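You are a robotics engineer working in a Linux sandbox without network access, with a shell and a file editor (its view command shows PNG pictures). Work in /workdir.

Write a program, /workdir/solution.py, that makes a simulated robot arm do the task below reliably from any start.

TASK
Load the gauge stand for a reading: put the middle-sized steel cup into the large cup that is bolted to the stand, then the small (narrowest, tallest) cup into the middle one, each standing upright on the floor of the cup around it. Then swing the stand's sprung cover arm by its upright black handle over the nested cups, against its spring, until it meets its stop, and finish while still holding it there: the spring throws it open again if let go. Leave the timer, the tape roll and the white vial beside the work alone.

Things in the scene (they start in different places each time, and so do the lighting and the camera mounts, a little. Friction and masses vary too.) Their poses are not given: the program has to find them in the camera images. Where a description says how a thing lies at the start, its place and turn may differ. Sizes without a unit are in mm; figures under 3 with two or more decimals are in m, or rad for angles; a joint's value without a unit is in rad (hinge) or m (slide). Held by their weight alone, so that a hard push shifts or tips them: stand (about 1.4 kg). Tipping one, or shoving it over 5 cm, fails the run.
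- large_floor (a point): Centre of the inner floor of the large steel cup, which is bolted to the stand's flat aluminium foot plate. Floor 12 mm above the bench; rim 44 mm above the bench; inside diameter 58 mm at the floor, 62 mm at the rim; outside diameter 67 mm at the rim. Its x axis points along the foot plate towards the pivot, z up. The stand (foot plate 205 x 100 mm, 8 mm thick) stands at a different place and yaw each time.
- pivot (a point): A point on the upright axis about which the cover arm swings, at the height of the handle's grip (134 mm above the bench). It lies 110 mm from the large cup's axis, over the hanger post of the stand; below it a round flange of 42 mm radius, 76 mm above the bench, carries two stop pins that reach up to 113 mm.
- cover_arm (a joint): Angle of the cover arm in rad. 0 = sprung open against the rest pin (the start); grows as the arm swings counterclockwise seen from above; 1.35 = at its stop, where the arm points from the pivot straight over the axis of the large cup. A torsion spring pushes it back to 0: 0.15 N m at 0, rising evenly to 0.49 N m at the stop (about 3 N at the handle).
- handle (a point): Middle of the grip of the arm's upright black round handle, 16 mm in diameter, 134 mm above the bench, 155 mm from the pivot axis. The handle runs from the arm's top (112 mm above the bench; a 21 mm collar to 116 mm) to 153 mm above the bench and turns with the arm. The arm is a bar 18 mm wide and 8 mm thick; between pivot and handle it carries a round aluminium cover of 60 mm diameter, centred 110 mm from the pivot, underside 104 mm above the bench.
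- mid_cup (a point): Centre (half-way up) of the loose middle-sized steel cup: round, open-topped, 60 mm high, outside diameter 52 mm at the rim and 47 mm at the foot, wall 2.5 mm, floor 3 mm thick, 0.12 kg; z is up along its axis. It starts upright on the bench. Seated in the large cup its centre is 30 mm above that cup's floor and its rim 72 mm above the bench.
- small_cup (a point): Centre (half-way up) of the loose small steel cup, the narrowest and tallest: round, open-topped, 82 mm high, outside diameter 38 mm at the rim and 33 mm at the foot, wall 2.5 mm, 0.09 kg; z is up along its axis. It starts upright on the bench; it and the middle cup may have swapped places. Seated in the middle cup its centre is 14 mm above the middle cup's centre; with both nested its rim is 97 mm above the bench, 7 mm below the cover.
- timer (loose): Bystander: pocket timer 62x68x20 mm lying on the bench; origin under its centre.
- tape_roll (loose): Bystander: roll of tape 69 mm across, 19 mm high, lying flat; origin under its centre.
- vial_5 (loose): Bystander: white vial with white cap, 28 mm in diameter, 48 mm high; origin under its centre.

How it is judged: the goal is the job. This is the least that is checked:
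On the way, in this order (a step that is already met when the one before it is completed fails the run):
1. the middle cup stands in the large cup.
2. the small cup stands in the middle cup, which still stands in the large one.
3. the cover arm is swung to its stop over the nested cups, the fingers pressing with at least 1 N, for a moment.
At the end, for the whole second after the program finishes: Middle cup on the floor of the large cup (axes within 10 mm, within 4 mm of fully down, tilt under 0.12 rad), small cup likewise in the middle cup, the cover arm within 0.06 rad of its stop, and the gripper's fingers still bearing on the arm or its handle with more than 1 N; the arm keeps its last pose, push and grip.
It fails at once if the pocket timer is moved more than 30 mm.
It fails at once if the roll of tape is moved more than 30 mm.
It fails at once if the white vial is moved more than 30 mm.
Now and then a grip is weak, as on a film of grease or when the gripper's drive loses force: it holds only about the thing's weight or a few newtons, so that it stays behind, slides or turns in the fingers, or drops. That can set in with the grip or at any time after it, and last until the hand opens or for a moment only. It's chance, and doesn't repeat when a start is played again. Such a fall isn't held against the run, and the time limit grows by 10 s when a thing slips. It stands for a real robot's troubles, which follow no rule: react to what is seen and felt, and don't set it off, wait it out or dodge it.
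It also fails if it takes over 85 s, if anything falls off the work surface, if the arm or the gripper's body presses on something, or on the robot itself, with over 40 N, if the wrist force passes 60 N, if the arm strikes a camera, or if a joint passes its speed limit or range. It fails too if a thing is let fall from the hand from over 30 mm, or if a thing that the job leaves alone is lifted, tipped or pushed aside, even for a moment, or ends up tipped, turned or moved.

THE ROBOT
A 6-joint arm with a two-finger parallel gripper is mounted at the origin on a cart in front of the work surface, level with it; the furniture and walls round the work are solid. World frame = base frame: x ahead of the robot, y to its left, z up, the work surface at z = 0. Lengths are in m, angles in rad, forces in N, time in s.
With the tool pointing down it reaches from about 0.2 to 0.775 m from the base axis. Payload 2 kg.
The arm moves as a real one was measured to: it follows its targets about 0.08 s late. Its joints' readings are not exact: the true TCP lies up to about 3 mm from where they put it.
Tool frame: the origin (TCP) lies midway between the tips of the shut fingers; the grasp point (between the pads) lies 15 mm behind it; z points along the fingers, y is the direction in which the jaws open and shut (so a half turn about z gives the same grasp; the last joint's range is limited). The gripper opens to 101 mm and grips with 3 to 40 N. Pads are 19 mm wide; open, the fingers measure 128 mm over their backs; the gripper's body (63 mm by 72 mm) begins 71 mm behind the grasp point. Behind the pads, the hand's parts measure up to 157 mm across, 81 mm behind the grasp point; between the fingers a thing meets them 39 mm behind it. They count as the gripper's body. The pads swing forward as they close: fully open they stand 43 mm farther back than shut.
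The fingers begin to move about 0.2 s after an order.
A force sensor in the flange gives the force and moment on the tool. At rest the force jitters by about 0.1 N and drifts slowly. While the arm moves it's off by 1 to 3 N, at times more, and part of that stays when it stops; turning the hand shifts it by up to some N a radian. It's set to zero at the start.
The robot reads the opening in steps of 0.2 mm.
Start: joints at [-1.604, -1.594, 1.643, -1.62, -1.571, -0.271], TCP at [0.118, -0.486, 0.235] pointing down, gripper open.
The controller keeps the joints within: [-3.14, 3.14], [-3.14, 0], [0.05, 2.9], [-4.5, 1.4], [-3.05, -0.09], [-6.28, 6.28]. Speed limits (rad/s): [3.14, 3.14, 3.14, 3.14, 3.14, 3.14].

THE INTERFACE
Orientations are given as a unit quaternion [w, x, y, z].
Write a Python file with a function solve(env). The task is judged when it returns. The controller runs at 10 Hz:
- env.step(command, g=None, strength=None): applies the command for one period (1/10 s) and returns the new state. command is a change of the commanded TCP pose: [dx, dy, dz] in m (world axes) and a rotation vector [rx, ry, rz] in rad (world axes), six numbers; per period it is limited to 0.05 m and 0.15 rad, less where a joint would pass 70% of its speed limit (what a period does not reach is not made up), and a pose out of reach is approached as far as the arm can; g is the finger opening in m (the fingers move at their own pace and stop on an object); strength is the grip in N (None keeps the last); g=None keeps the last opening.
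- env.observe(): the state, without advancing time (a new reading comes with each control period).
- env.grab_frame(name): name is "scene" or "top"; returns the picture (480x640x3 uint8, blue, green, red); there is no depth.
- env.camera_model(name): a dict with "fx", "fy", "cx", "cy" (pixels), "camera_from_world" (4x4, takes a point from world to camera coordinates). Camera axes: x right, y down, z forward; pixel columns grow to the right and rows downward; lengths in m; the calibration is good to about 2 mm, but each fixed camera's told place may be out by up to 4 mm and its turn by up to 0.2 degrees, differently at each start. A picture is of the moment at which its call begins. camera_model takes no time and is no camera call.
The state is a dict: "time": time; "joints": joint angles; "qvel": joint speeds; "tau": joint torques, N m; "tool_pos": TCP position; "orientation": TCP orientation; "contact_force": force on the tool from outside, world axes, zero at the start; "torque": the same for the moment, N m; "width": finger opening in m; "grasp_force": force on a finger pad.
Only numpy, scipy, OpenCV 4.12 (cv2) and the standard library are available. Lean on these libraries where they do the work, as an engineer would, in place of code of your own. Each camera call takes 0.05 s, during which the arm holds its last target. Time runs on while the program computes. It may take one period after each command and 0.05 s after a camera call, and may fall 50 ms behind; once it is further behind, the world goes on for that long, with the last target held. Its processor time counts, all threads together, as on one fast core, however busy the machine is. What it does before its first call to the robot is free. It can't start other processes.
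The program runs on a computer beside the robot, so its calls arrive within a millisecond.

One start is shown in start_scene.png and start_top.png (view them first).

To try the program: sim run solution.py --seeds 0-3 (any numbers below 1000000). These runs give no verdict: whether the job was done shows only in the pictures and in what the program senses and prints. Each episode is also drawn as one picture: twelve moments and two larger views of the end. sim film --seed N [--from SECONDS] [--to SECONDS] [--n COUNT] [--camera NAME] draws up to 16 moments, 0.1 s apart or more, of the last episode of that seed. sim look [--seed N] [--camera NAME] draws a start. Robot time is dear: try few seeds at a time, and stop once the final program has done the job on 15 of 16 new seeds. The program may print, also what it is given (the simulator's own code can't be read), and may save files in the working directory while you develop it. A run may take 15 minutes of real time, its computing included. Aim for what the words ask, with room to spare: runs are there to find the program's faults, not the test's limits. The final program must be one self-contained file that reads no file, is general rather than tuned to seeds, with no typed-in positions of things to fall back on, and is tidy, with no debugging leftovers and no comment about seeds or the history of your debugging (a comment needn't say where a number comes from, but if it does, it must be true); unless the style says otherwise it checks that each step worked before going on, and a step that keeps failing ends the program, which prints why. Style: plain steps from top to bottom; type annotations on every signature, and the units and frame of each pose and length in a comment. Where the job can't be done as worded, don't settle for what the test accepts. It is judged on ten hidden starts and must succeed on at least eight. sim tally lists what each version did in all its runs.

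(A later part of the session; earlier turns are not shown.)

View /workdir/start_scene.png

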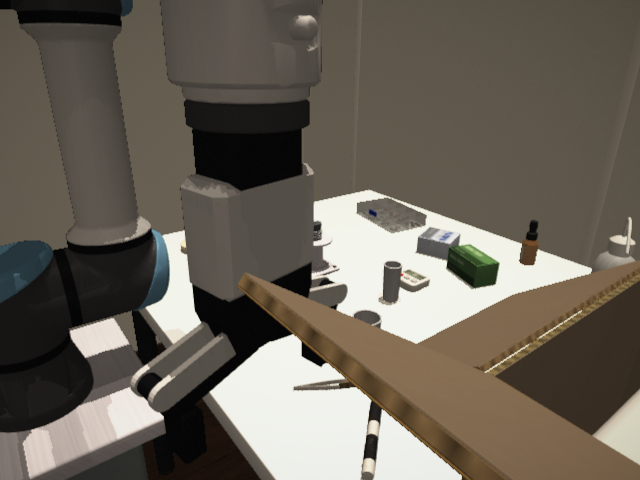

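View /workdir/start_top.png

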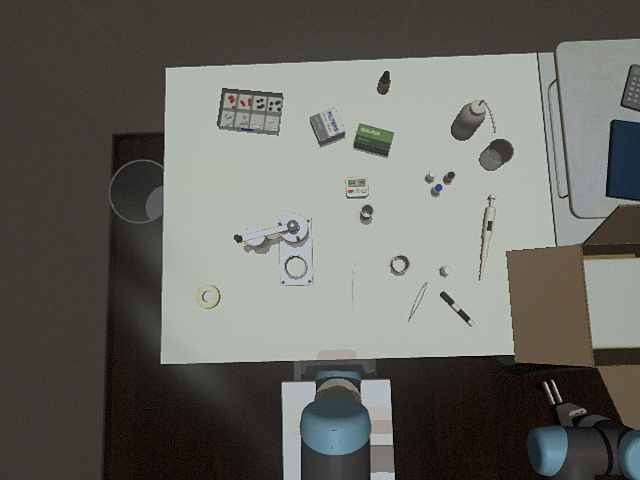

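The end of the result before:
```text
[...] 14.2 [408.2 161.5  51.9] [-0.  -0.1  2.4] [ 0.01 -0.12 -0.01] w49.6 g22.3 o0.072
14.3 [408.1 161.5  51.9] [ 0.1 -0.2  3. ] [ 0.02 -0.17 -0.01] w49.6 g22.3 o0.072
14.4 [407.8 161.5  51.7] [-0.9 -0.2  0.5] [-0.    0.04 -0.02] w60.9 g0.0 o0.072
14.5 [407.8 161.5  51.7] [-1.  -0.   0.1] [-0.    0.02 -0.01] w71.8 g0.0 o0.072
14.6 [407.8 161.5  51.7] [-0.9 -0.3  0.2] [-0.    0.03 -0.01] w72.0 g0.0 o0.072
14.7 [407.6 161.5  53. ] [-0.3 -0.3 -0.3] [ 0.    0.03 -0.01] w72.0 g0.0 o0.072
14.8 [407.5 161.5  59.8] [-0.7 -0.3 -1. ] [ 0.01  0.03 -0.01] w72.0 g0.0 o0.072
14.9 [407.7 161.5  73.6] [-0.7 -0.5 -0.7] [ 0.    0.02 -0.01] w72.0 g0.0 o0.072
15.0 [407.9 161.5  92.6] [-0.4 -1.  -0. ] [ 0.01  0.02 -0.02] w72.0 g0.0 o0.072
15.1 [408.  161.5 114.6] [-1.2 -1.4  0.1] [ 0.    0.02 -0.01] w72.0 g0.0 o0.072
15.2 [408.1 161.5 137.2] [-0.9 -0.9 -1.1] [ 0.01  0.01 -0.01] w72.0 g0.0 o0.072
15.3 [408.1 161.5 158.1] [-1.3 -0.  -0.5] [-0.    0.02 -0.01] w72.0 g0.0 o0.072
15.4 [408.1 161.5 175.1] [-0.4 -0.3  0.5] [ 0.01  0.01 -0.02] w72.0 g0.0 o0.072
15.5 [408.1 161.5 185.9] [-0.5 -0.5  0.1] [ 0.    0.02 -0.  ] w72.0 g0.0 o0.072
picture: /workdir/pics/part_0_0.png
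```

```bash
cd /workdir; cat > dev/sw.py <<'E'
exec(open('/workdir/dev/log.py').read())
def exp(env):
    S=M;robot=S.Robot(env);stand=S.find_stand(S.View(env));S.calibrate(robot)
    def pose(a,back=0): return robot.over(stand.on_arm(.155,a),0.122), robot.nearest_down(stand.arm_heading(a)+np.pi/2)
    p,r=pose(0.0);robot.order_fingers(.05);robot.move(np.append(p[:2],.19),r);robot.move(p,speed=.1);robot.wait(.3)
    z=robot.force;zt=np.array(robot.state['torque']);robot.set_fingers(.019,20)
    t=np.linspace(0,1,31)
    A=np.r_[1.29*t*t*(3-2*t),[1.29]*3,np.arange(1.29,1.42,.004),[1.42]*3,np.arange(1.42,1.29,-.008)]
    for i,a in enumerate(A):
        robot.step(*pose(a));f=robot.force-z;m=np.array(robot.state['torque'])-zt;h=stand.arm_heading(a)
        if i>30 or i%3==0: print(f"{a:.3f} t{-f[:2]@S.unit(h+np.pi/2):5.1f} r{f[:2]@S.unit(h):5.1f} z{f[2]:5.1f} Mr{m[:2]@S.unit(h):6.2f} Mt{m[:2]@S.unit(h+np.pi/2):6.2f} Mz{m[2]:6.2f} g{robot.state['grasp_force']:.1f} w{robot.state['width']*1e3:.1f}")
def solve(env): run(env,exp,'s')
E
sim run dev/sw.py --seeds 0-1
```

```text
seed 0: ran (16.35 s, 0.15 s of it while the program computed)
  peaks (forces smoothed over 0.04 s; joint_speed as a share of its limit): {'wrist_N': 4.3, 'joint_speed': 0.47}
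  printed:
    log 6338
    finger width 0.02578125
    offset [-0.025 -0.128]
    0.000 t -1.5 r -0.3 z  1.3 Mr  0.46 Mt  0.11 Mz -0.01 g0.7 w19.0
    0.036 t  0.2 r  0.3 z  0.5 Mr -0.03 Mt -0.00 Mz -0.00 g0.1 w19.0
    0.134 t  1.0 r  1.2 z -0.0 Mr -0.40 Mt -0.36 Mz  0.01 g0.6 w19.0
    0.279 t  1.2 r  2.7 z  0.3 Mr -0.49 Mt -0.53 Mz  0.02 g0.8 w19.0
    0.454 t -0.3 r  3.6 z  0.1 Mr -0.58 Mt -0.69 Mz  0.02 g1.0 w19.0
    0.645 t -0.3 r  5.8 z  0.8 Mr -0.66 Mt -0.86 Mz  0.03 g1.1 w19.0
    0.836 t -1.1 r  5.1 z  1.2 Mr -0.62 Mt -0.60 Mz  0.02 g1.1 w19.0
    1.011 t -1.1 r  6.9 z  1.5 Mr -0.68 Mt -0.70 Mz  0.04 g1.2 w19.0
    1.156 t -0.8 r  8.5 z  2.0 Mr -0.75 Mt -0.82 Mz  0.04 g1.3 w19.0
    1.254 t -0.7 r  8.3 z  2.9 Mr -0.76 Mt -0.74 Mz  0.05 g1.3 w19.0
    1.290 t -1.0 r  8.8 z  2.6 Mr -0.73 Mt -0.72 Mz  0.04 g1.3 w19.0
    1.290 t -1.0 r  8.6 z  2.7 Mr -0.74 Mt -0.73 Mz  0.04 g1.3 w19.0
    1.290 t -1.3 r  8.7 z  2.8 Mr -0.74 Mt -0.72 Mz  0.04 g1.3 w19.0
    1.290 t -1.4 r  8.8 z  2.7 Mr -0.74 Mt -0.71 Mz  0.04 g1.3 w19.0
    1.290 t -0.9 r  8.4 z  2.9 Mr -0.73 Mt -0.70 Mz  0.05 g1.3 w19.0
    1.294 t -0.9 r  8.6 z  2.8 Mr -0.76 Mt -0.68 Mz  0.05 g1.3 w19.0
    1.298 t -0.9 r  9.0 z  2.4 Mr -0.76 Mt -0.73 Mz  0.04 g1.3 w19.0
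    1.302 t -0.5 r  8.8 z  2.6 Mr -0.78 Mt -0.76 Mz  0.05 g1.3 w19.0
    1.306 t -1.0 r  9.3 z  2.9 Mr -0.77 Mt -0.77 Mz  0.05 g1.3 w19.0
    1.310 t -1.1 r  8.9 z  2.5 Mr -0.77 Mt -0.78 Mz  0.05 g1.3 w19.0
    1.314 t -0.5 r  9.3 z  2.4 Mr -0.78 Mt -0.82 Mz  0.05 g1.3 w19.0
    1.318 t -0.5 r  9.2 z  2.7 Mr -0.78 Mt -0.83 Mz  0.04 g1.4 w19.0
    1.322 t -0.7 r  9.0 z  2.9 Mr -0.78 Mt -0.84 Mz  0.05 g1.4 w19.0
    1.326 t -0.8 r  9.7 z  2.6 Mr -0.79 Mt -0.84 Mz  0.06 g1.4 w19.0
    1.330 t -0.7 r  9.5 z  2.4 Mr -0.79 Mt -0.85 Mz  0.05 g1.4 w19.0
    1.334 t -0.6 r  9.4 z  2.3 Mr -0.79 Mt -0.87 Mz  0.05 g1.4 w19.0
    1.338 t -0.5 r  9.4 z  2.4 Mr -0.80 Mt -0.91 Mz  0.06 g1.4 w19.0
    1.342 t -0.8 r  9.9 z  1.9 Mr -0.79 Mt -0.93 Mz  0.05 g1.4 w19.0
    1.346 t -0.8 r  9.8 z  2.2 Mr -0.80 Mt -0.94 Mz  0.05 g1.4 w19.0
    1.350 t -0.7 r 10.1 z  2.1 Mr -0.80 Mt -0.95 Mz  0.06 g1.4 w19.0
    1.354 t -0.6 r 10.0 z  2.0 Mr -0.81 Mt -0.94 Mz  0.05 g1.4 w19.0
    1.358 t -0.1 r  9.7 z  2.3 Mr -0.81 Mt -0.94 Mz  0.05 g1.4 w19.0
    1.362 t -0.3 r 10.0 z  2.6 Mr -0.82 Mt -0.95 Mz  0.05 g1.4 w19.0
    1.366 t -1.3 r  8.4 z  1.7 Mr -0.71 Mt -0.58 Mz  0.04 g1.3 w19.0
    1.370 t -1.3 r  8.8 z  1.7 Mr -0.66 Mt -0.59 Mz  0.04 g1.2 w19.0
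    1.374 t -1.0 r  8.3 z  1.3 Mr -0.66 Mt -0.60 Mz  0.04 g1.2 w19.0
    1.378 t -1.2 r  9.2 z  1.4 Mr -0.64 Mt -0.64 Mz  0.05 g1.2 w19.0
    1.382 t -1.0 r  8.7 z  1.7 Mr -0.66 Mt -0.65 Mz  0.04 g1.2 w19.0
    1.386 t -0.6 r  9.2 z  1.9 Mr -0.69 Mt -0.69 Mz  0.05 g1.2 w19.0
    1.390 t -0.7 r  9.3 z  1.9 Mr -0.70 Mt -0.72 Mz  0.05 g1.2 w19.0
    1.394 t -0.9 r  9.7 z  2.2 Mr -0.71 Mt -0.75 Mz  0.05 g1.2 w19.0
    1.398 t -0.7 r  9.4 z  2.3 Mr -0.72 Mt -0.79 Mz  0.05 g1.2 w19.0
    1.402 t -0.7 r  9.4 z  2.3 Mr -0.72 Mt -0.80 Mz  0.05 g1.2 w19.0
    1.406 t -0.9 r 10.1 z  2.5 Mr -0.73 Mt -0.86 Mz  0.06 g1.3 w19.0
    1.410 t -0.8 r  9.9 z  2.2 Mr -0.73 Mt -0.86 Mz  0.05 g1.3 w19.0
    1.414 t -1.1 r  9.9 z  2.0 Mr -0.72 Mt -0.85 Mz  0.05 g1.3 w19.0
    1.418 t -0.9 r  9.8 z  2.1 Mr -0.73 Mt -0.88 Mz  0.05 g1.3 w19.0
    1.420 t -0.8 r  9.7 z  2.1 Mr -0.73 Mt -0.91 Mz  0.06 g1.3 w19.0
    1.420 t -0.9 r 10.0 z  2.2 Mr -0.72 Mt -0.89 Mz  0.05 g1.3 w19.0
    1.420 t -1.0 r 10.0 z  2.2 Mr -0.72 Mt -0.90 Mz  0.05 g1.3 w19.0
    1.420 t -1.0 r 10.3 z  2.2 Mr -0.72 Mt -0.90 Mz  0.05 g1.3 w19.0
    1.412 t -1.0 r 10.1 z  1.8 Mr -0.67 Mt -0.90 Mz  0.06 g1.2 w19.0
    1.404 t -1.3 r  9.9 z  1.5 Mr -0.66 Mt -0.83 Mz  0.06 g1.2 w19.0
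    1.396 t -1.3 r  9.5 z  1.7 Mr -0.66 Mt -0.74 Mz  0.05 g1.2 w19.0
    1.388 t -1.4 r  9.3 z  1.7 Mr -0.65 Mt -0.67 Mz  0.05 g1.2 w19.0
    1.380 t -1.6 r  9.7 z  1.5 Mr -0.64 Mt -0.61 Mz  0.05 g1.2 w19.0
    1.372 t -1.4 r  9.0 z  1.1 Mr -0.62 Mt -0.52 Mz  0.04 g1.1 w19.0
    1.364 t -1.3 r  8.6 z  1.1 Mr -0.60 Mt -0.45 Mz  0.04 g1.1 w19.0
    1.356 t -1.8 r  8.1 z  1.1 Mr -0.60 Mt -0.37 Mz  0.03 g1.1 w19.0
    1.348 t -1.9 r  7.6 z  0.8 Mr -0.58 Mt -0.29 Mz  0.04 g1.1 w19.0
    1.340 t -2.1 r  7.6 z  0.6 Mr -0.55 Mt -0.21 Mz  0.03 g1.1 w19.0
    1.332 t -2.0 r  8.2 z  0.7 Mr -0.56 Mt -0.42 Mz  0.04 g1.1 w19.0
    1.324 t -2.0 r  8.4 z  0.9 Mr -0.58 Mt -0.55 Mz  0.04 g1.1 w19.0
    1.316 t -2.2 r  8.3 z  0.9 Mr -0.57 Mt -0.48 Mz  0.04 g1.1 w19.0
    1.308 t -2.3 r  7.8 z  0.8 Mr -0.55 Mt -0.40 Mz  0.04 g1.1 w19.0
    1.300 t -2.1 r  7.7 z  0.4 Mr -0.54 Mt -0.32 Mz  0.04 g1.1 w19.0
    1.292 t -2.4 r  7.2 z  1.0 Mr -0.53 Mt -0.25 Mz  0.03 g1.0 w19.0
seed 1: ran (16.25 s, 0.15 s of it while the program computed)
  peaks (forces smoothed over 0.04 s; joint_speed as a share of its limit): {'wrist_N': 2.73, 'joint_speed': 0.63}
  printed:
    log 34272
    finger width 0.0273125
    offset [ 5.306 -3.979]
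    0.000 t -1.2 r -0.3 z  0.8 Mr  0.37 Mt  0.04 Mz -0.01 g0.6 w19.0
    0.036 t  1.7 r  0.0 z -0.4 Mr -0.37 Mt  0.03 Mz  0.01 g0.6 w19.0
    0.134 t  2.2 r  1.7 z -0.7 Mr -0.44 Mt -0.33 Mz  0.02 g0.6 w19.0
    0.279 t  3.0 r  1.8 z -0.5 Mr -0.55 Mt -0.46 Mz  0.04 g0.8 w19.0
    0.454 t  3.6 r  1.3 z  0.1 Mr -0.58 Mt -0.42 Mz  0.04 g0.8 w19.0
    0.645 t  5.2 r  2.0 z  0.9 Mr -0.61 Mt -0.43 Mz  0.07 g0.9 w19.0
    0.836 t  5.6 r  0.7 z  1.1 Mr -0.64 Mt -0.43 Mz  0.08 g0.9 w19.0
    1.011 t  6.7 r -0.1 z  0.1 Mr -0.62 Mt -0.40 Mz  0.09 g0.9 w19.0
    1.156 t  6.9 r -0.3 z  0.5 Mr -0.63 Mt -0.39 Mz  0.10 g0.9 w19.0
    1.254 t  7.2 r -0.7 z  0.6 Mr -0.63 Mt -0.41 Mz  0.10 g0.9 w19.0
    1.290 t  7.3 r -0.2 z  0.8 Mr -0.65 Mt -0.43 Mz  0.11 g0.9 w19.0
    1.290 t  7.3 r -0.1 z  0.9 Mr -0.66 Mt -0.44 Mz  0.10 g0.9 w19.0
    1.290 t  7.5 r -0.5 z  0.6 Mr -0.67 Mt -0.43 Mz  0.10 g0.9 w19.0
    1.290 t  7.4 r -0.4 z  0.7 Mr -0.67 Mt -0.42 Mz  0.10 g0.9 w19.0
    1.290 t  7.3 r -0.4 z  1.0 Mr -0.66 Mt -0.42 Mz  0.10 g0.9 w19.0
    1.294 t  7.6 r  0.1 z  0.8 Mr -0.69 Mt -0.45 Mz  0.10 g1.0 w19.0
    1.298 t  7.6 r  0.2 z  0.4 Mr -0.69 Mt -0.51 Mz  0.09 g1.0 w19.0
    1.302 t  7.8 r -0.3 z  0.8 Mr -0.70 Mt -0.53 Mz  0.10 g1.0 w19.0
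    1.306 t  7.4 r -0.7 z  0.4 Mr -0.64 Mt -0.40 Mz  0.10 g0.9 w19.0
    1.310 t  7.2 r -0.7 z -0.1 Mr -0.63 Mt -0.34 Mz  0.10 g0.9 w19.0
    1.314 t  7.2 r -0.4 z  0.2 Mr -0.62 Mt -0.33 Mz  0.09 g0.9 w19.0
    1.318 t  7.7 r -0.9 z  0.5 Mr -0.61 Mt -0.34 Mz  0.10 g0.9 w19.0
    1.322 t  7.5 r -1.0 z  0.0 Mr -0.61 Mt -0.35 Mz  0.11 g0.9 w19.0
    1.326 t  7.6 r -0.7 z  0.3 Mr -0.63 Mt -0.38 Mz  0.10 g0.9 w19.0
    1.330 t  7.6 r -0.7 z  0.2 Mr -0.65 Mt -0.42 Mz  0.11 g0.9 w19.0
    1.334 t  7.9 r -0.5 z  0.4 Mr -0.65 Mt -0.43 Mz  0.11 g0.9 w19.0
    1.338 t  7.8 r -0.7 z  0.4 Mr -0.65 Mt -0.43 Mz  0.10 g0.9 w19.0
    1.342 t  7.9 r -0.6 z  0.3 Mr -0.65 Mt -0.42 Mz  0.11 g0.9 w19.0
    1.346 t  7.5 r -0.6 z -0.2 Mr -0.65 Mt -0.43 Mz  0.10 g0.9 w19.0
    1.350 t  7.5 r -0.5 z  0.3 Mr -0.65 Mt -0.44 Mz  0.10 g0.9 w19.0
    1.354 t  7.6 r -0.9 z -0.0 Mr -0.66 Mt -0.42 Mz  0.10 g0.9 w19.0
    1.358 t  7.4 r -0.7 z  0.3 Mr -0.65 Mt -0.44 Mz  0.10 g0.9 w19.0
    1.362 t  7.7 r -0.9 z  0.5 Mr -0.64 Mt -0.43 Mz  0.10 g0.9 w19.0
    1.366 t  7.5 r -0.6 z  0.2 Mr -0.65 Mt -0.43 Mz  0.11 g0.9 w19.0
    1.370 t  7.9 r -0.8 z  0.2 Mr -0.66 Mt -0.44 Mz  0.10 g0.9 w19.0
    1.374 t  7.3 r -0.4 z  0.6 Mr -0.66 Mt -0.43 Mz  0.10 g0.9 w19.0
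    1.378 t  7.4 r -0.4 z  0.5 Mr -0.65 Mt -0.44 Mz  0.10 g0.9 w19.0
    1.382 t  7.4 r -0.5 z  0.5 Mr -0.66 Mt -0.43 Mz  0.10 g0.9 w19.0
    1.386 t  7.7 r -0.6 z  0.1 Mr -0.66 Mt -0.43 Mz  0.10 g0.9 w19.0
    1.390 t  7.9 r -0.9 z  0.5 Mr -0.66 Mt -0.43 Mz  0.11 g0.9 w19.0
    1.394 t  7.3 r -0.7 z  0.5 Mr -0.66 Mt -0.43 Mz  0.10 g0.9 w19.0
    1.398 t  7.6 r -0.7 z  0.8 Mr -0.66 Mt -0.42 Mz  0.11 g0.9 w19.0
    1.402 t  7.8 r -0.8 z  0.8 Mr -0.66 Mt -0.43 Mz  0.10 g0.9 w19.0
    1.406 t  8.2 r -0.8 z  0.9 Mr -0.66 Mt -0.43 Mz  0.11 g0.9 w19.0
    1.410 t  7.8 r -0.2 z  0.5 Mr -0.66 Mt -0.42 Mz  0.10 g0.9 w19.0
    1.414 t  8.1 r -1.2 z  0.6 Mr -0.67 Mt -0.43 Mz  0.11 g0.9 w19.0
    1.418 t  8.1 r -0.7 z  0.9 Mr -0.66 Mt -0.44 Mz  0.10 g0.9 w19.0
    1.420 t  7.7 r -0.5 z  0.7 Mr -0.66 Mt -0.42 Mz  0.11 g0.9 w19.0
    1.420 t  7.6 r -0.5 z  0.4 Mr -0.65 Mt -0.42 Mz  0.10 g0.9 w19.0
    1.420 t  7.7 r -0.7 z  0.5 Mr -0.67 Mt -0.42 Mz  0.10 g0.9 w19.0
    1.420 t  7.9 r -0.9 z  0.6 Mr -0.65 Mt -0.43 Mz  0.11 g0.9 w19.0
    1.412 t  7.1 r -1.3 z  0.2 Mr -0.57 Mt -0.23 Mz  0.10 g0.8 w19.0
    1.404 t  7.3 r -1.9 z -0.5 Mr -0.54 Mt -0.11 Mz  0.10 g0.8 w19.0
    1.396 t  7.1 r -2.0 z -0.5 Mr -0.53 Mt -0.12 Mz  0.10 g0.7 w19.0
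    1.388 t  7.0 r -1.9 z -0.3 Mr -0.51 Mt -0.08 Mz  0.09 g0.7 w19.0
    1.380 t  7.2 r -1.9 z -0.9 Mr -0.49 Mt -0.06 Mz  0.10 g0.7 w19.0
    1.372 t  6.9 r -1.5 z -0.6 Mr -0.48 Mt -0.04 Mz  0.09 g0.7 w19.0
    1.364 t  6.6 r -2.0 z -0.4 Mr -0.47 Mt -0.02 Mz  0.08 g0.7 w19.0
    1.356 t  6.5 r -2.2 z -0.6 Mr -0.46 Mt -0.00 Mz  0.08 g0.6 w19.0
    1.348 t  6.5 r -1.8 z -0.1 Mr -0.44 Mt  0.02 Mz  0.09 g0.6 w19.0
    1.340 t  6.3 r -1.8 z -0.6 Mr -0.43 Mt  0.03 Mz  0.09 g0.6 w19.0
    1.332 t  6.8 r -1.2 z -0.9 Mr -0.43 Mt  0.04 Mz  0.08 g0.6 w19.0
    1.324 t  6.6 r -1.8 z -0.9 Mr -0.42 Mt  0.06 Mz  0.09 g0.6 w19.0
    1.316 t  6.0 r -1.8 z -0.6 Mr -0.40 Mt  0.07 Mz  0.09 g0.6 w19.0
    1.308 t  5.9 r -2.1 z -1.0 Mr -0.39 Mt  0.08 Mz  0.08 g0.6 w19.0
    1.300 t  6.5 r -1.8 z -0.6 Mr -0.38 Mt  0.10 Mz  0.09 g0.5 w19.0
    1.292 t  6.0 r -1.8 z -1.0 Mr -0.37 Mt  0.11 Mz  0.08 g0.5 w19.0
seed 0 drawn, picture: /workdir/pics/film_51_0.png
seed 1 drawn, picture: /workdir/pics/film_51_1.png
2 run
```

```bash
cd /workdir; sim film --seed 1 --from 6.5 --to 14.5 --n 9 --camera scene; sim film --seed 1 --from 6.5 --to 14.5 --n 9 --camera top
```

View /workdir/pics/film_51_1.png

View /workdir/pics/film_49_1.png

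```text
picture: /workdir/pics/part_1_1.png
picture: /workdir/pics/part_2_1.png
```

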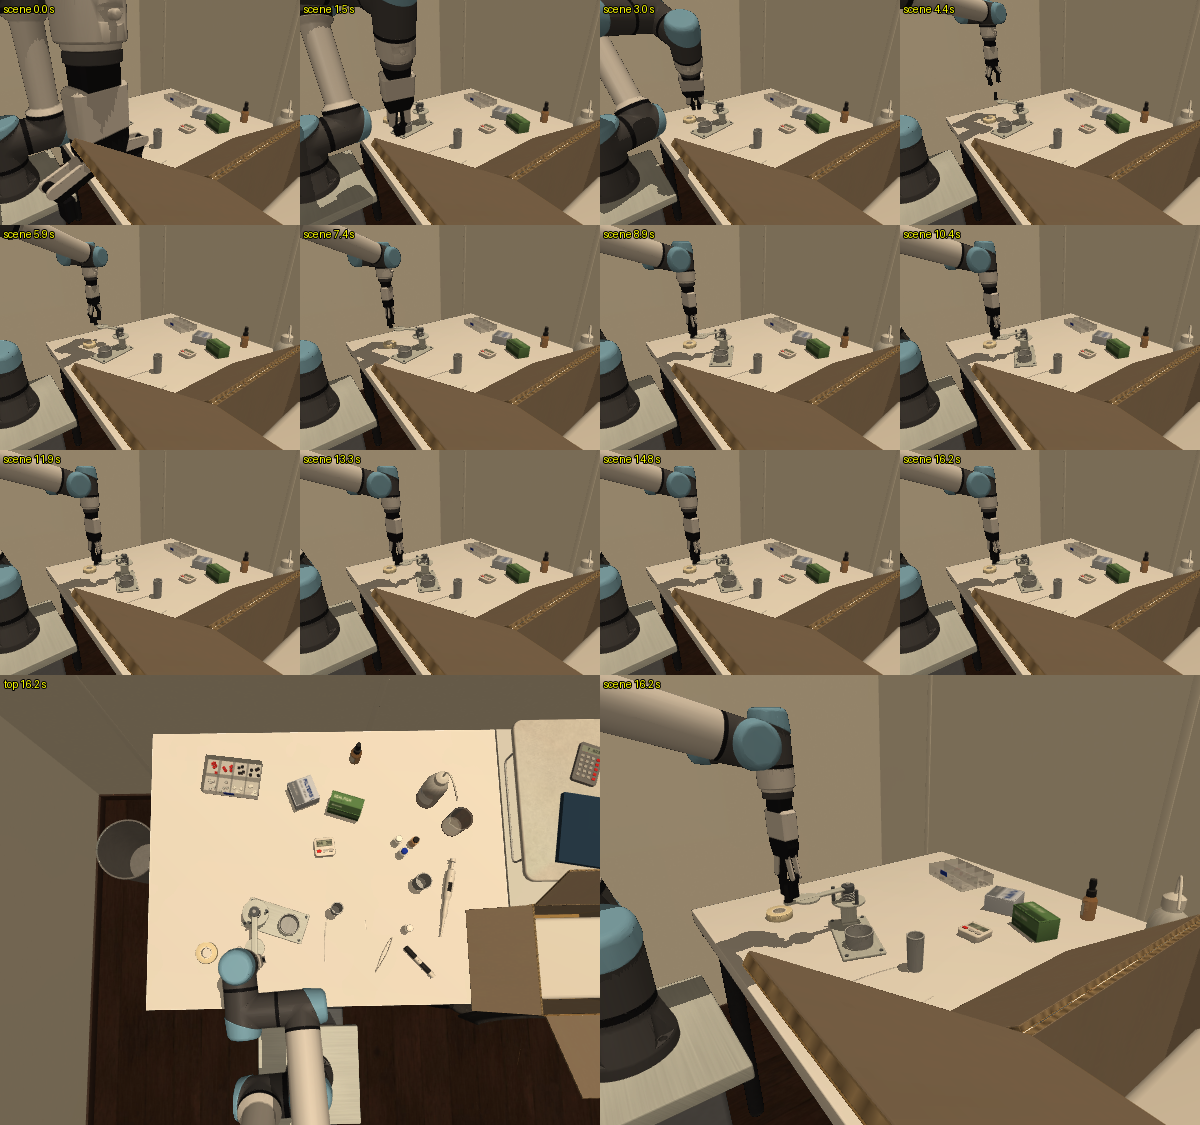

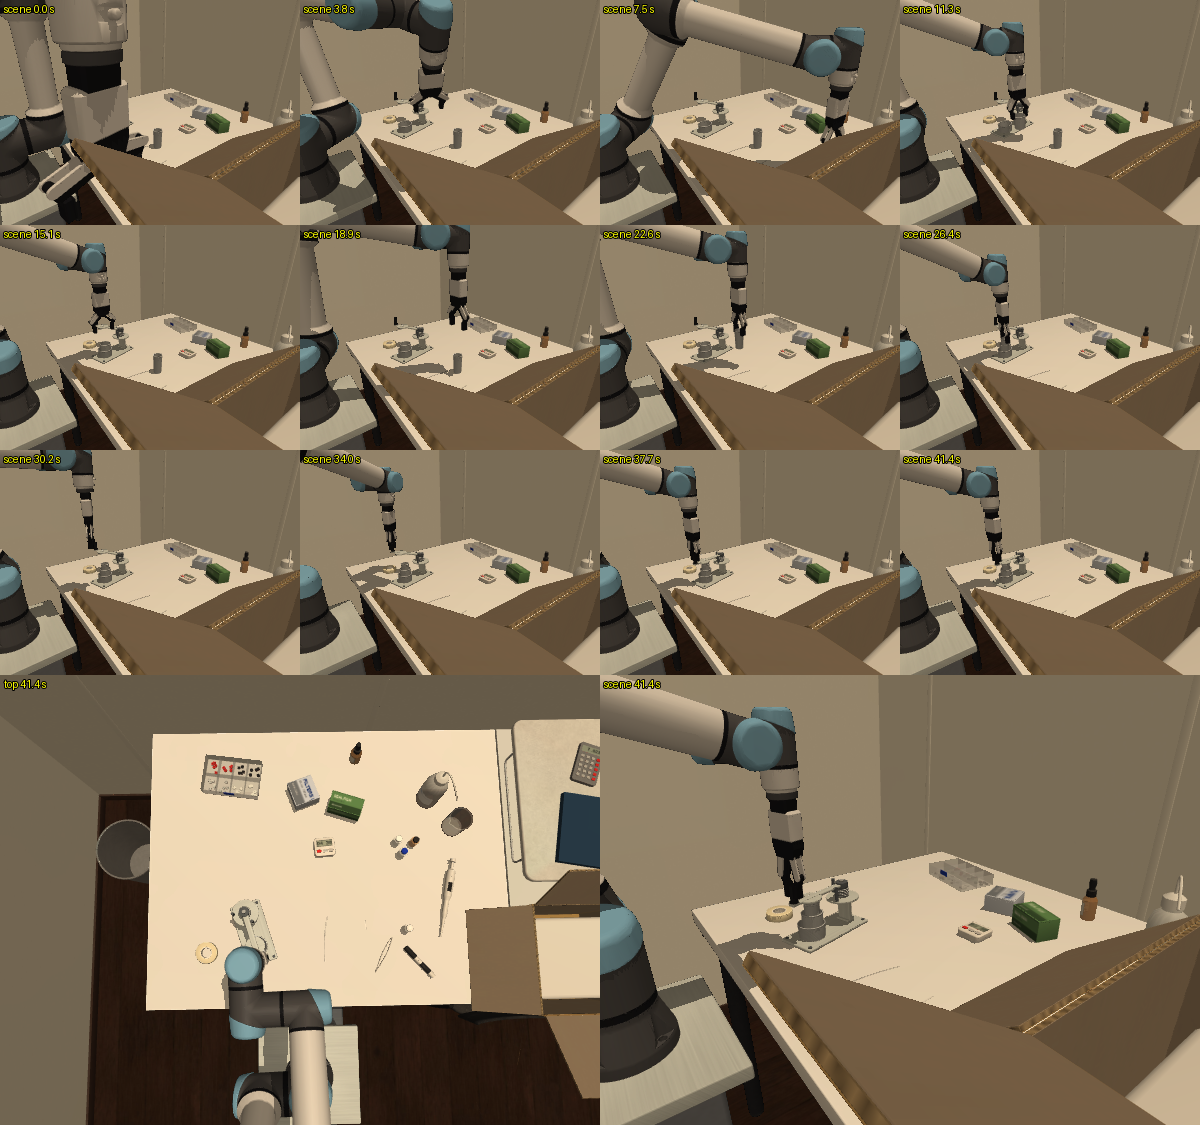

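```bash
cd /workdir; cat > dev/sw.py <<'E'
exec(open('/workdir/dev/log.py').read())
def exp(env):
    S=M;robot=S.Robot(env);stand=S.find_stand(S.View(env));S.calibrate(robot)
    def pose(a,r,z): return robot.over(stand.on_arm(r,a),z), robot.nearest_down(stand.arm_heading(a)+np.pi/2)
    r,z=.155,.120
    p,o=pose(0.015,r,z);robot.order_fingers(.05);robot.move(np.append(p[:2],.19),o);robot.move(p,speed=.1);robot.wait(.3)
    f0=robot.force;zt=np.array(robot.state['torque']);robot.set_fingers(0,15)
    A=np.r_[[.015]*3,np.arange(.015,1.28,.025),[1.29]*2,np.arange(1.29,1.38,.004),[1.38]*5]
    for i,a in enumerate(np.r_[A,np.arange(1.36,0.0,-.04)]):
        robot.step(*pose(a,r,z));f=robot.force-f0;m=np.array(robot.state['torque'])-zt;h=stand.arm_heading(a)
        ft=-m[:2]@S.unit(h)/.28;fr=-m[:2]@S.unit(h+np.pi/2)/.28
        P=np.interp(a,[0,.5,.9],[2.5,6,15])
        z+=np.clip((f[2]-P)*4e-5,-4e-4,4e-4);r+=np.clip(fr*1e-4,-4e-4,4e-4)
        if i<len(A) and (i>52 or i%2==0): print(f"{a:.3f} t{ft:5.2f} r{fr:5.1f} z{f[2]:5.1f}/{P:.0f} Mz{m[2]:6.2f} R{r*1e3:.1f} Z{z*1e3:.2f} g{robot.state['grasp_force']:.1f} w{robot.state['width']*1e3:.1f}")
    robot.set_fingers(.05);s2=S.find_stand(robot.look());print('moved',(s2.cup-stand.cup)*1e3,s2.yaw-stand.yaw)
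def solve(env): run(env,exp,'s')
E
sim run dev/sw.py --seeds 0-1
```

```text
seed 0: ran (22.59 s, 0.29 s of it while the program computed)
  peaks (forces smoothed over 0.04 s; joint_speed as a share of its limit): {'wrist_N': 16.64, 'joint_speed': 0.47}
  printed:
    log 6338
    finger width 0.025812499999999995
    offset [-0.046 -0.135]
    0.015 t-1.80 r -0.3 z  2.1/3 Mz -0.02 R155.0 Z119.98 g14.1 w15.2
    0.015 t-1.85 r -0.2 z  2.6/3 Mz -0.01 R154.9 Z119.96 g14.2 w15.2
    0.040 t 0.86 r  0.9 z  1.7/3 Mz -0.03 R155.0 Z119.92 g14.1 w15.2
    0.090 t 0.67 r  0.8 z  1.7/3 Mz -0.02 R155.2 Z119.80 g14.1 w15.2
    0.140 t 0.78 r  0.7 z  2.0/3 Mz -0.03 R155.3 Z119.72 g14.2 w15.2
    0.190 t 0.80 r  0.5 z  3.1/4 Mz -0.03 R155.4 Z119.64 g14.2 w15.2
    0.240 t 0.90 r  0.4 z  3.4/4 Mz -0.03 R155.5 Z119.58 g14.3 w15.2
    0.290 t 1.00 r  0.7 z  4.3/5 Mz -0.03 R155.6 Z119.55 g14.3 w15.2
    0.340 t 1.06 r  0.7 z  3.8/5 Mz -0.04 R155.8 Z119.48 g14.4 w15.2
    0.390 t 1.12 r  0.7 z  4.8/5 Mz -0.03 R155.9 Z119.44 g14.4 w15.2
    0.440 t 1.23 r  0.7 z  5.3/6 Mz -0.03 R156.1 Z119.41 g14.4 w15.2
    0.490 t 1.30 r  0.7 z  4.9/6 Mz -0.02 R156.2 Z119.36 g14.5 w15.2
    0.540 t 1.43 r  0.7 z  5.6/7 Mz -0.02 R156.3 Z119.28 g14.5 w15.2
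    0.590 t 1.50 r  0.8 z  6.8/8 Mz -0.02 R156.5 Z119.19 g14.6 w15.2
    0.640 t 1.65 r  0.8 z  8.0/9 Mz -0.01 R156.6 Z119.10 g14.7 w15.2
    0.690 t 1.73 r  0.8 z  9.0/10 Mz -0.02 R156.8 Z118.98 g14.8 w15.2
    0.740 t 1.81 r  0.8 z 10.0/11 Mz -0.01 R157.0 Z118.86 g14.9 w15.2
    0.790 t 1.95 r  0.8 z 10.9/13 Mz  0.00 R157.1 Z118.73 g15.0 w15.2
    0.840 t 2.13 r  0.9 z 12.4/14 Mz  0.00 R157.3 Z118.62 g15.1 w15.2
    0.890 t 2.21 r  0.8 z 13.2/15 Mz  0.01 R157.5 Z118.49 g15.2 w15.2
    0.940 t 2.40 r  0.8 z 14.3/15 Mz  0.03 R157.6 Z118.43 g15.3 w15.2
    0.990 t 2.53 r  0.5 z 15.2/15 Mz  0.03 R157.7 Z118.44 g15.4 w15.2
    1.040 t 2.76 r  0.4 z 15.0/15 Mz  0.04 R157.8 Z118.46 g15.4 w15.2
    1.090 t 2.96 r  0.4 z 15.4/15 Mz  0.06 R157.9 Z118.46 g15.4 w15.2
    1.140 t 3.15 r  0.3 z 15.6/15 Mz  0.07 R158.0 Z118.49 g15.4 w15.2
    1.190 t 3.39 r -0.1 z 15.6/15 Mz  0.08 R158.0 Z118.52 g15.5 w15.2
    1.240 t 3.60 r -0.0 z 16.1/15 Mz  0.09 R158.0 Z118.61 g15.5 w15.2
    1.265 t 3.70 r -0.1 z 15.7/15 Mz  0.10 R157.9 Z118.64 g15.4 w15.2
    1.290 t 3.81 r -0.2 z 15.5/15 Mz  0.11 R157.9 Z118.66 g15.4 w15.2
    1.290 t 3.74 r -0.2 z 14.7/15 Mz  0.11 R157.9 Z118.65 g15.4 w15.2
    1.290 t 3.81 r -0.1 z 14.9/15 Mz  0.12 R157.9 Z118.64 g15.4 w15.2
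    1.294 t 3.86 r  0.1 z 15.0/15 Mz  0.11 R157.9 Z118.65 g15.4 w15.2
    1.298 t 3.87 r  0.2 z 15.3/15 Mz  0.11 R157.9 Z118.66 g15.4 w15.2
    1.302 t 3.89 r -0.0 z 15.0/15 Mz  0.12 R157.9 Z118.66 g15.4 w15.2
    1.306 t 3.90 r -0.1 z 15.0/15 Mz  0.12 R157.9 Z118.66 g15.4 w15.2
    1.310 t 3.93 r -0.0 z 15.2/15 Mz  0.12 R157.9 Z118.66 g15.4 w15.2
    1.314 t 3.94 r  0.0 z 15.7/15 Mz  0.12 R157.9 Z118.69 g15.4 w15.2
    1.318 t 3.99 r -0.1 z 15.3/15 Mz  0.12 R157.9 Z118.70 g15.4 w15.2
    1.322 t 3.98 r -0.2 z 14.6/15 Mz  0.12 R157.9 Z118.69 g15.4 w15.2
    1.326 t 3.97 r -0.0 z 15.2/15 Mz  0.12 R157.9 Z118.70 g15.4 w15.2
    1.330 t 4.02 r  0.1 z 15.0/15 Mz  0.12 R157.9 Z118.70 g15.4 w15.2
    1.334 t 4.02 r  0.1 z 15.1/15 Mz  0.12 R157.9 Z118.70 g15.4 w15.2
    1.338 t 4.02 r -0.0 z 14.8/15 Mz  0.12 R157.9 Z118.70 g15.4 w15.2
    1.342 t 4.04 r -0.0 z 15.0/15 Mz  0.13 R157.9 Z118.70 g15.4 w15.2
    1.346 t 4.06 r  0.1 z 15.1/15 Mz  0.13 R157.9 Z118.70 g15.4 w15.2
    1.350 t 4.09 r -0.0 z 15.1/15 Mz  0.14 R157.9 Z118.70 g15.4 w15.2
    1.354 t 4.09 r -0.1 z 15.0/15 Mz  0.14 R157.9 Z118.70 g15.4 w15.2
    1.358 t 4.13 r -0.1 z 14.8/15 Mz  0.13 R157.9 Z118.70 g15.4 w15.2
    1.362 t 5.85 r -0.2 z 15.0/15 Mz  0.12 R157.9 Z118.69 g15.4 w15.2
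    1.366 t 6.80 r  0.5 z 16.0/15 Mz  0.12 R157.9 Z118.73 g15.5 w15.2
    1.370 t 6.95 r  0.8 z 15.4/15 Mz  0.12 R158.0 Z118.75 g15.5 w15.2
    1.374 t 6.89 r  0.7 z 15.1/15 Mz  0.13 R158.1 Z118.76 g15.4 w15.2
    1.378 t 6.94 r  0.6 z 14.8/15 Mz  0.13 R158.1 Z118.75 g15.4 w15.2
    1.380 t 6.95 r  0.5 z 14.7/15 Mz  0.14 R158.2 Z118.74 g15.4 w15.2
    1.380 t 6.88 r  0.2 z 14.8/15 Mz  0.14 R158.2 Z118.73 g15.4 w15.2
    1.380 t 6.84 r -0.1 z 15.0/15 Mz  0.14 R158.2 Z118.73 g15.4 w15.2
    1.380 t 6.84 r -0.1 z 14.6/15 Mz  0.14 R158.2 Z118.72 g15.4 w15.2
    1.380 t 6.83 r  0.0 z 14.8/15 Mz  0.15 R158.2 Z118.71 g15.4 w15.2
    moved [-2.  -5.5] 0.03366759531814134
seed 1: ran (22.37 s, 0.27 s of it while the program computed)
  peaks (forces smoothed over 0.04 s; joint_speed as a share of its limit): {'wrist_N': 17.0, 'joint_speed': 0.63}
  printed:
    log 34272
    finger width 0.02728125
    offset [ 5.283 -3.993]
    0.015 t 1.02 r  0.2 z  1.4/3 Mz -0.01 R155.0 Z119.95 g14.0 w15.2
    0.015 t 0.94 r  0.0 z  2.0/3 Mz -0.01 R155.0 Z119.89 g14.1 w15.2
    0.040 t 1.20 r  0.1 z  2.9/3 Mz -0.01 R155.1 Z119.88 g14.2 w15.2
    0.090 t 1.23 r  0.6 z  2.2/3 Mz  0.01 R155.1 Z119.77 g14.1 w15.2
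    0.140 t 1.39 r  0.8 z  3.0/3 Mz  0.01 R155.3 Z119.71 g14.2 w15.2
    0.190 t 1.48 r  0.7 z  3.6/4 Mz  0.02 R155.4 Z119.66 g14.2 w15.2
    0.240 t 1.63 r  0.6 z  3.8/4 Mz  0.02 R155.6 Z119.64 g14.3 w15.2
    0.290 t 1.78 r  0.6 z  5.0/5 Mz  0.03 R155.7 Z119.65 g14.3 w15.2
    0.340 t 1.96 r  0.5 z  4.8/5 Mz  0.05 R155.8 Z119.63 g14.3 w15.2
    0.390 t 2.13 r  0.6 z  5.0/5 Mz  0.06 R155.9 Z119.60 g14.3 w15.2
    0.440 t 2.30 r  0.6 z  5.0/6 Mz  0.07 R156.0 Z119.55 g14.4 w15.2
    0.490 t 2.46 r  0.5 z  5.5/6 Mz  0.08 R156.1 Z119.51 g14.4 w15.2
    0.540 t 2.64 r  0.5 z  6.1/7 Mz  0.09 R156.2 Z119.47 g14.5 w15.2
    0.590 t 2.80 r  0.5 z  6.7/8 Mz  0.09 R156.3 Z119.40 g14.5 w15.2
    0.640 t 2.98 r  0.6 z  8.6/9 Mz  0.11 R156.4 Z119.32 g14.7 w15.2
    0.690 t 3.16 r  0.6 z  9.1/10 Mz  0.12 R156.6 Z119.23 g14.8 w15.2
    0.740 t 3.35 r  0.6 z 10.0/11 Mz  0.13 R156.7 Z119.14 g14.9 w15.2
    0.790 t 3.53 r  0.5 z 12.2/13 Mz  0.14 R156.8 Z119.07 g15.0 w15.2
    0.840 t 3.71 r  0.3 z 11.9/14 Mz  0.14 R156.9 Z118.97 g15.1 w15.2
    0.890 t 3.93 r  0.4 z 14.9/15 Mz  0.17 R156.9 Z118.94 g15.3 w15.2
    0.940 t 4.14 r -0.1 z 14.6/15 Mz  0.18 R157.0 Z118.93 g15.3 w15.2
    0.990 t 4.37 r -0.0 z 14.5/15 Mz  0.20 R156.9 Z118.93 g15.4 w15.2
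    1.040 t 4.59 r -0.0 z 15.6/15 Mz  0.22 R156.9 Z118.95 g15.4 w15.2
    1.090 t 4.80 r -0.5 z 15.7/15 Mz  0.22 R156.9 Z119.00 g15.4 w15.2
    1.140 t 5.02 r -0.4 z 15.1/15 Mz  0.23 R156.8 Z119.01 g15.5 w15.2
    1.190 t 5.24 r -0.3 z 15.6/15 Mz  0.25 R156.7 Z119.05 g15.5 w15.2
    1.240 t 5.10 r -1.7 z 14.0/15 Mz  0.24 R156.5 Z119.02 g15.4 w15.2
    1.265 t 5.25 r -0.3 z 15.7/15 Mz  0.25 R156.5 Z119.05 g15.6 w15.2
    1.290 t 5.35 r  0.2 z 16.6/15 Mz  0.25 R156.5 Z119.11 g15.7 w15.2
    1.290 t 5.22 r -0.5 z 16.0/15 Mz  0.25 R156.4 Z119.15 g15.6 w15.2
    1.290 t 5.30 r -1.0 z 14.6/15 Mz  0.25 R156.4 Z119.13 g15.5 w15.2
    1.294 t 5.36 r -0.3 z 15.1/15 Mz  0.24 R156.3 Z119.14 g15.5 w15.2
    1.298 t 5.36 r  0.5 z 15.5/15 Mz  0.25 R156.4 Z119.16 g15.6 w15.2
    1.302 t 5.36 r  0.3 z 15.8/15 Mz  0.26 R156.4 Z119.19 g15.6 w15.2
    1.306 t 5.40 r -0.5 z 14.5/15 Mz  0.25 R156.3 Z119.17 g15.5 w15.2
    1.310 t 5.39 r -0.6 z 15.0/15 Mz  0.25 R156.3 Z119.17 g15.5 w15.2
    1.314 t 5.41 r  0.1 z 15.3/15 Mz  0.25 R156.3 Z119.18 g15.5 w15.2
    1.318 t 5.42 r  0.3 z 15.5/15 Mz  0.26 R156.3 Z119.20 g15.6 w15.2
    1.322 t 5.45 r -0.2 z 15.2/15 Mz  0.25 R156.3 Z119.21 g15.5 w15.2
    1.326 t 5.48 r -0.5 z 14.3/15 Mz  0.26 R156.3 Z119.18 g15.5 w15.2
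    1.330 t 5.47 r -0.1 z 14.9/15 Mz  0.25 R156.2 Z119.18 g15.5 w15.2
    1.334 t 5.50 r  0.3 z 15.6/15 Mz  0.26 R156.3 Z119.20 g15.6 w15.2
    1.338 t 5.50 r  0.0 z 15.4/15 Mz  0.25 R156.3 Z119.22 g15.6 w15.2
    1.342 t 5.54 r -0.5 z 14.6/15 Mz  0.26 R156.2 Z119.21 g15.5 w15.2
    1.346 t 5.94 r -0.3 z 14.8/15 Mz  0.26 R156.2 Z119.20 g15.5 w15.2
    1.350 t 6.98 r  0.4 z 15.4/15 Mz  0.25 R156.2 Z119.22 g15.6 w15.2
    1.354 t 7.12 r  0.3 z 15.5/15 Mz  0.25 R156.3 Z119.24 g15.6 w15.2
    1.358 t 7.03 r -0.0 z 14.7/15 Mz  0.25 R156.3 Z119.23 g15.5 w15.2
    1.362 t 7.05 r  0.0 z 15.1/15 Mz  0.25 R156.3 Z119.23 g15.5 w15.2
    1.366 t 7.08 r  0.2 z 14.5/15 Mz  0.25 R156.3 Z119.21 g15.6 w15.2
    1.370 t 7.13 r  0.3 z 14.9/15 Mz  0.25 R156.3 Z119.21 g15.6 w15.2
    1.374 t 7.17 r  0.2 z 15.7/15 Mz  0.24 R156.3 Z119.24 g15.6 w15.2
    1.378 t 7.11 r  0.0 z 15.3/15 Mz  0.25 R156.3 Z119.25 g15.6 w15.2
    1.380 t 7.02 r -0.1 z 15.1/15 Mz  0.26 R156.3 Z119.26 g15.5 w15.2
    1.380 t 7.01 r -0.0 z 15.0/15 Mz  0.25 R156.3 Z119.26 g15.5 w15.2
    1.380 t 7.04 r  0.0 z 14.5/15 Mz  0.25 R156.3 Z119.23 g15.5 w15.2
    1.380 t 7.07 r  0.1 z 15.3/15 Mz  0.25 R156.3 Z119.25 g15.5 w15.2
    1.380 t 7.04 r  0.1 z 15.2/15 Mz  0.25 R156.4 Z119.25 g15.6 w15.2
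    moved [ 0.5 -3.5] 0.03013286775012758
seed 0 drawn, picture: /workdir/pics/film_53_0.png
seed 1 drawn, picture: /workdir/pics/film_53_1.png
2 run
```

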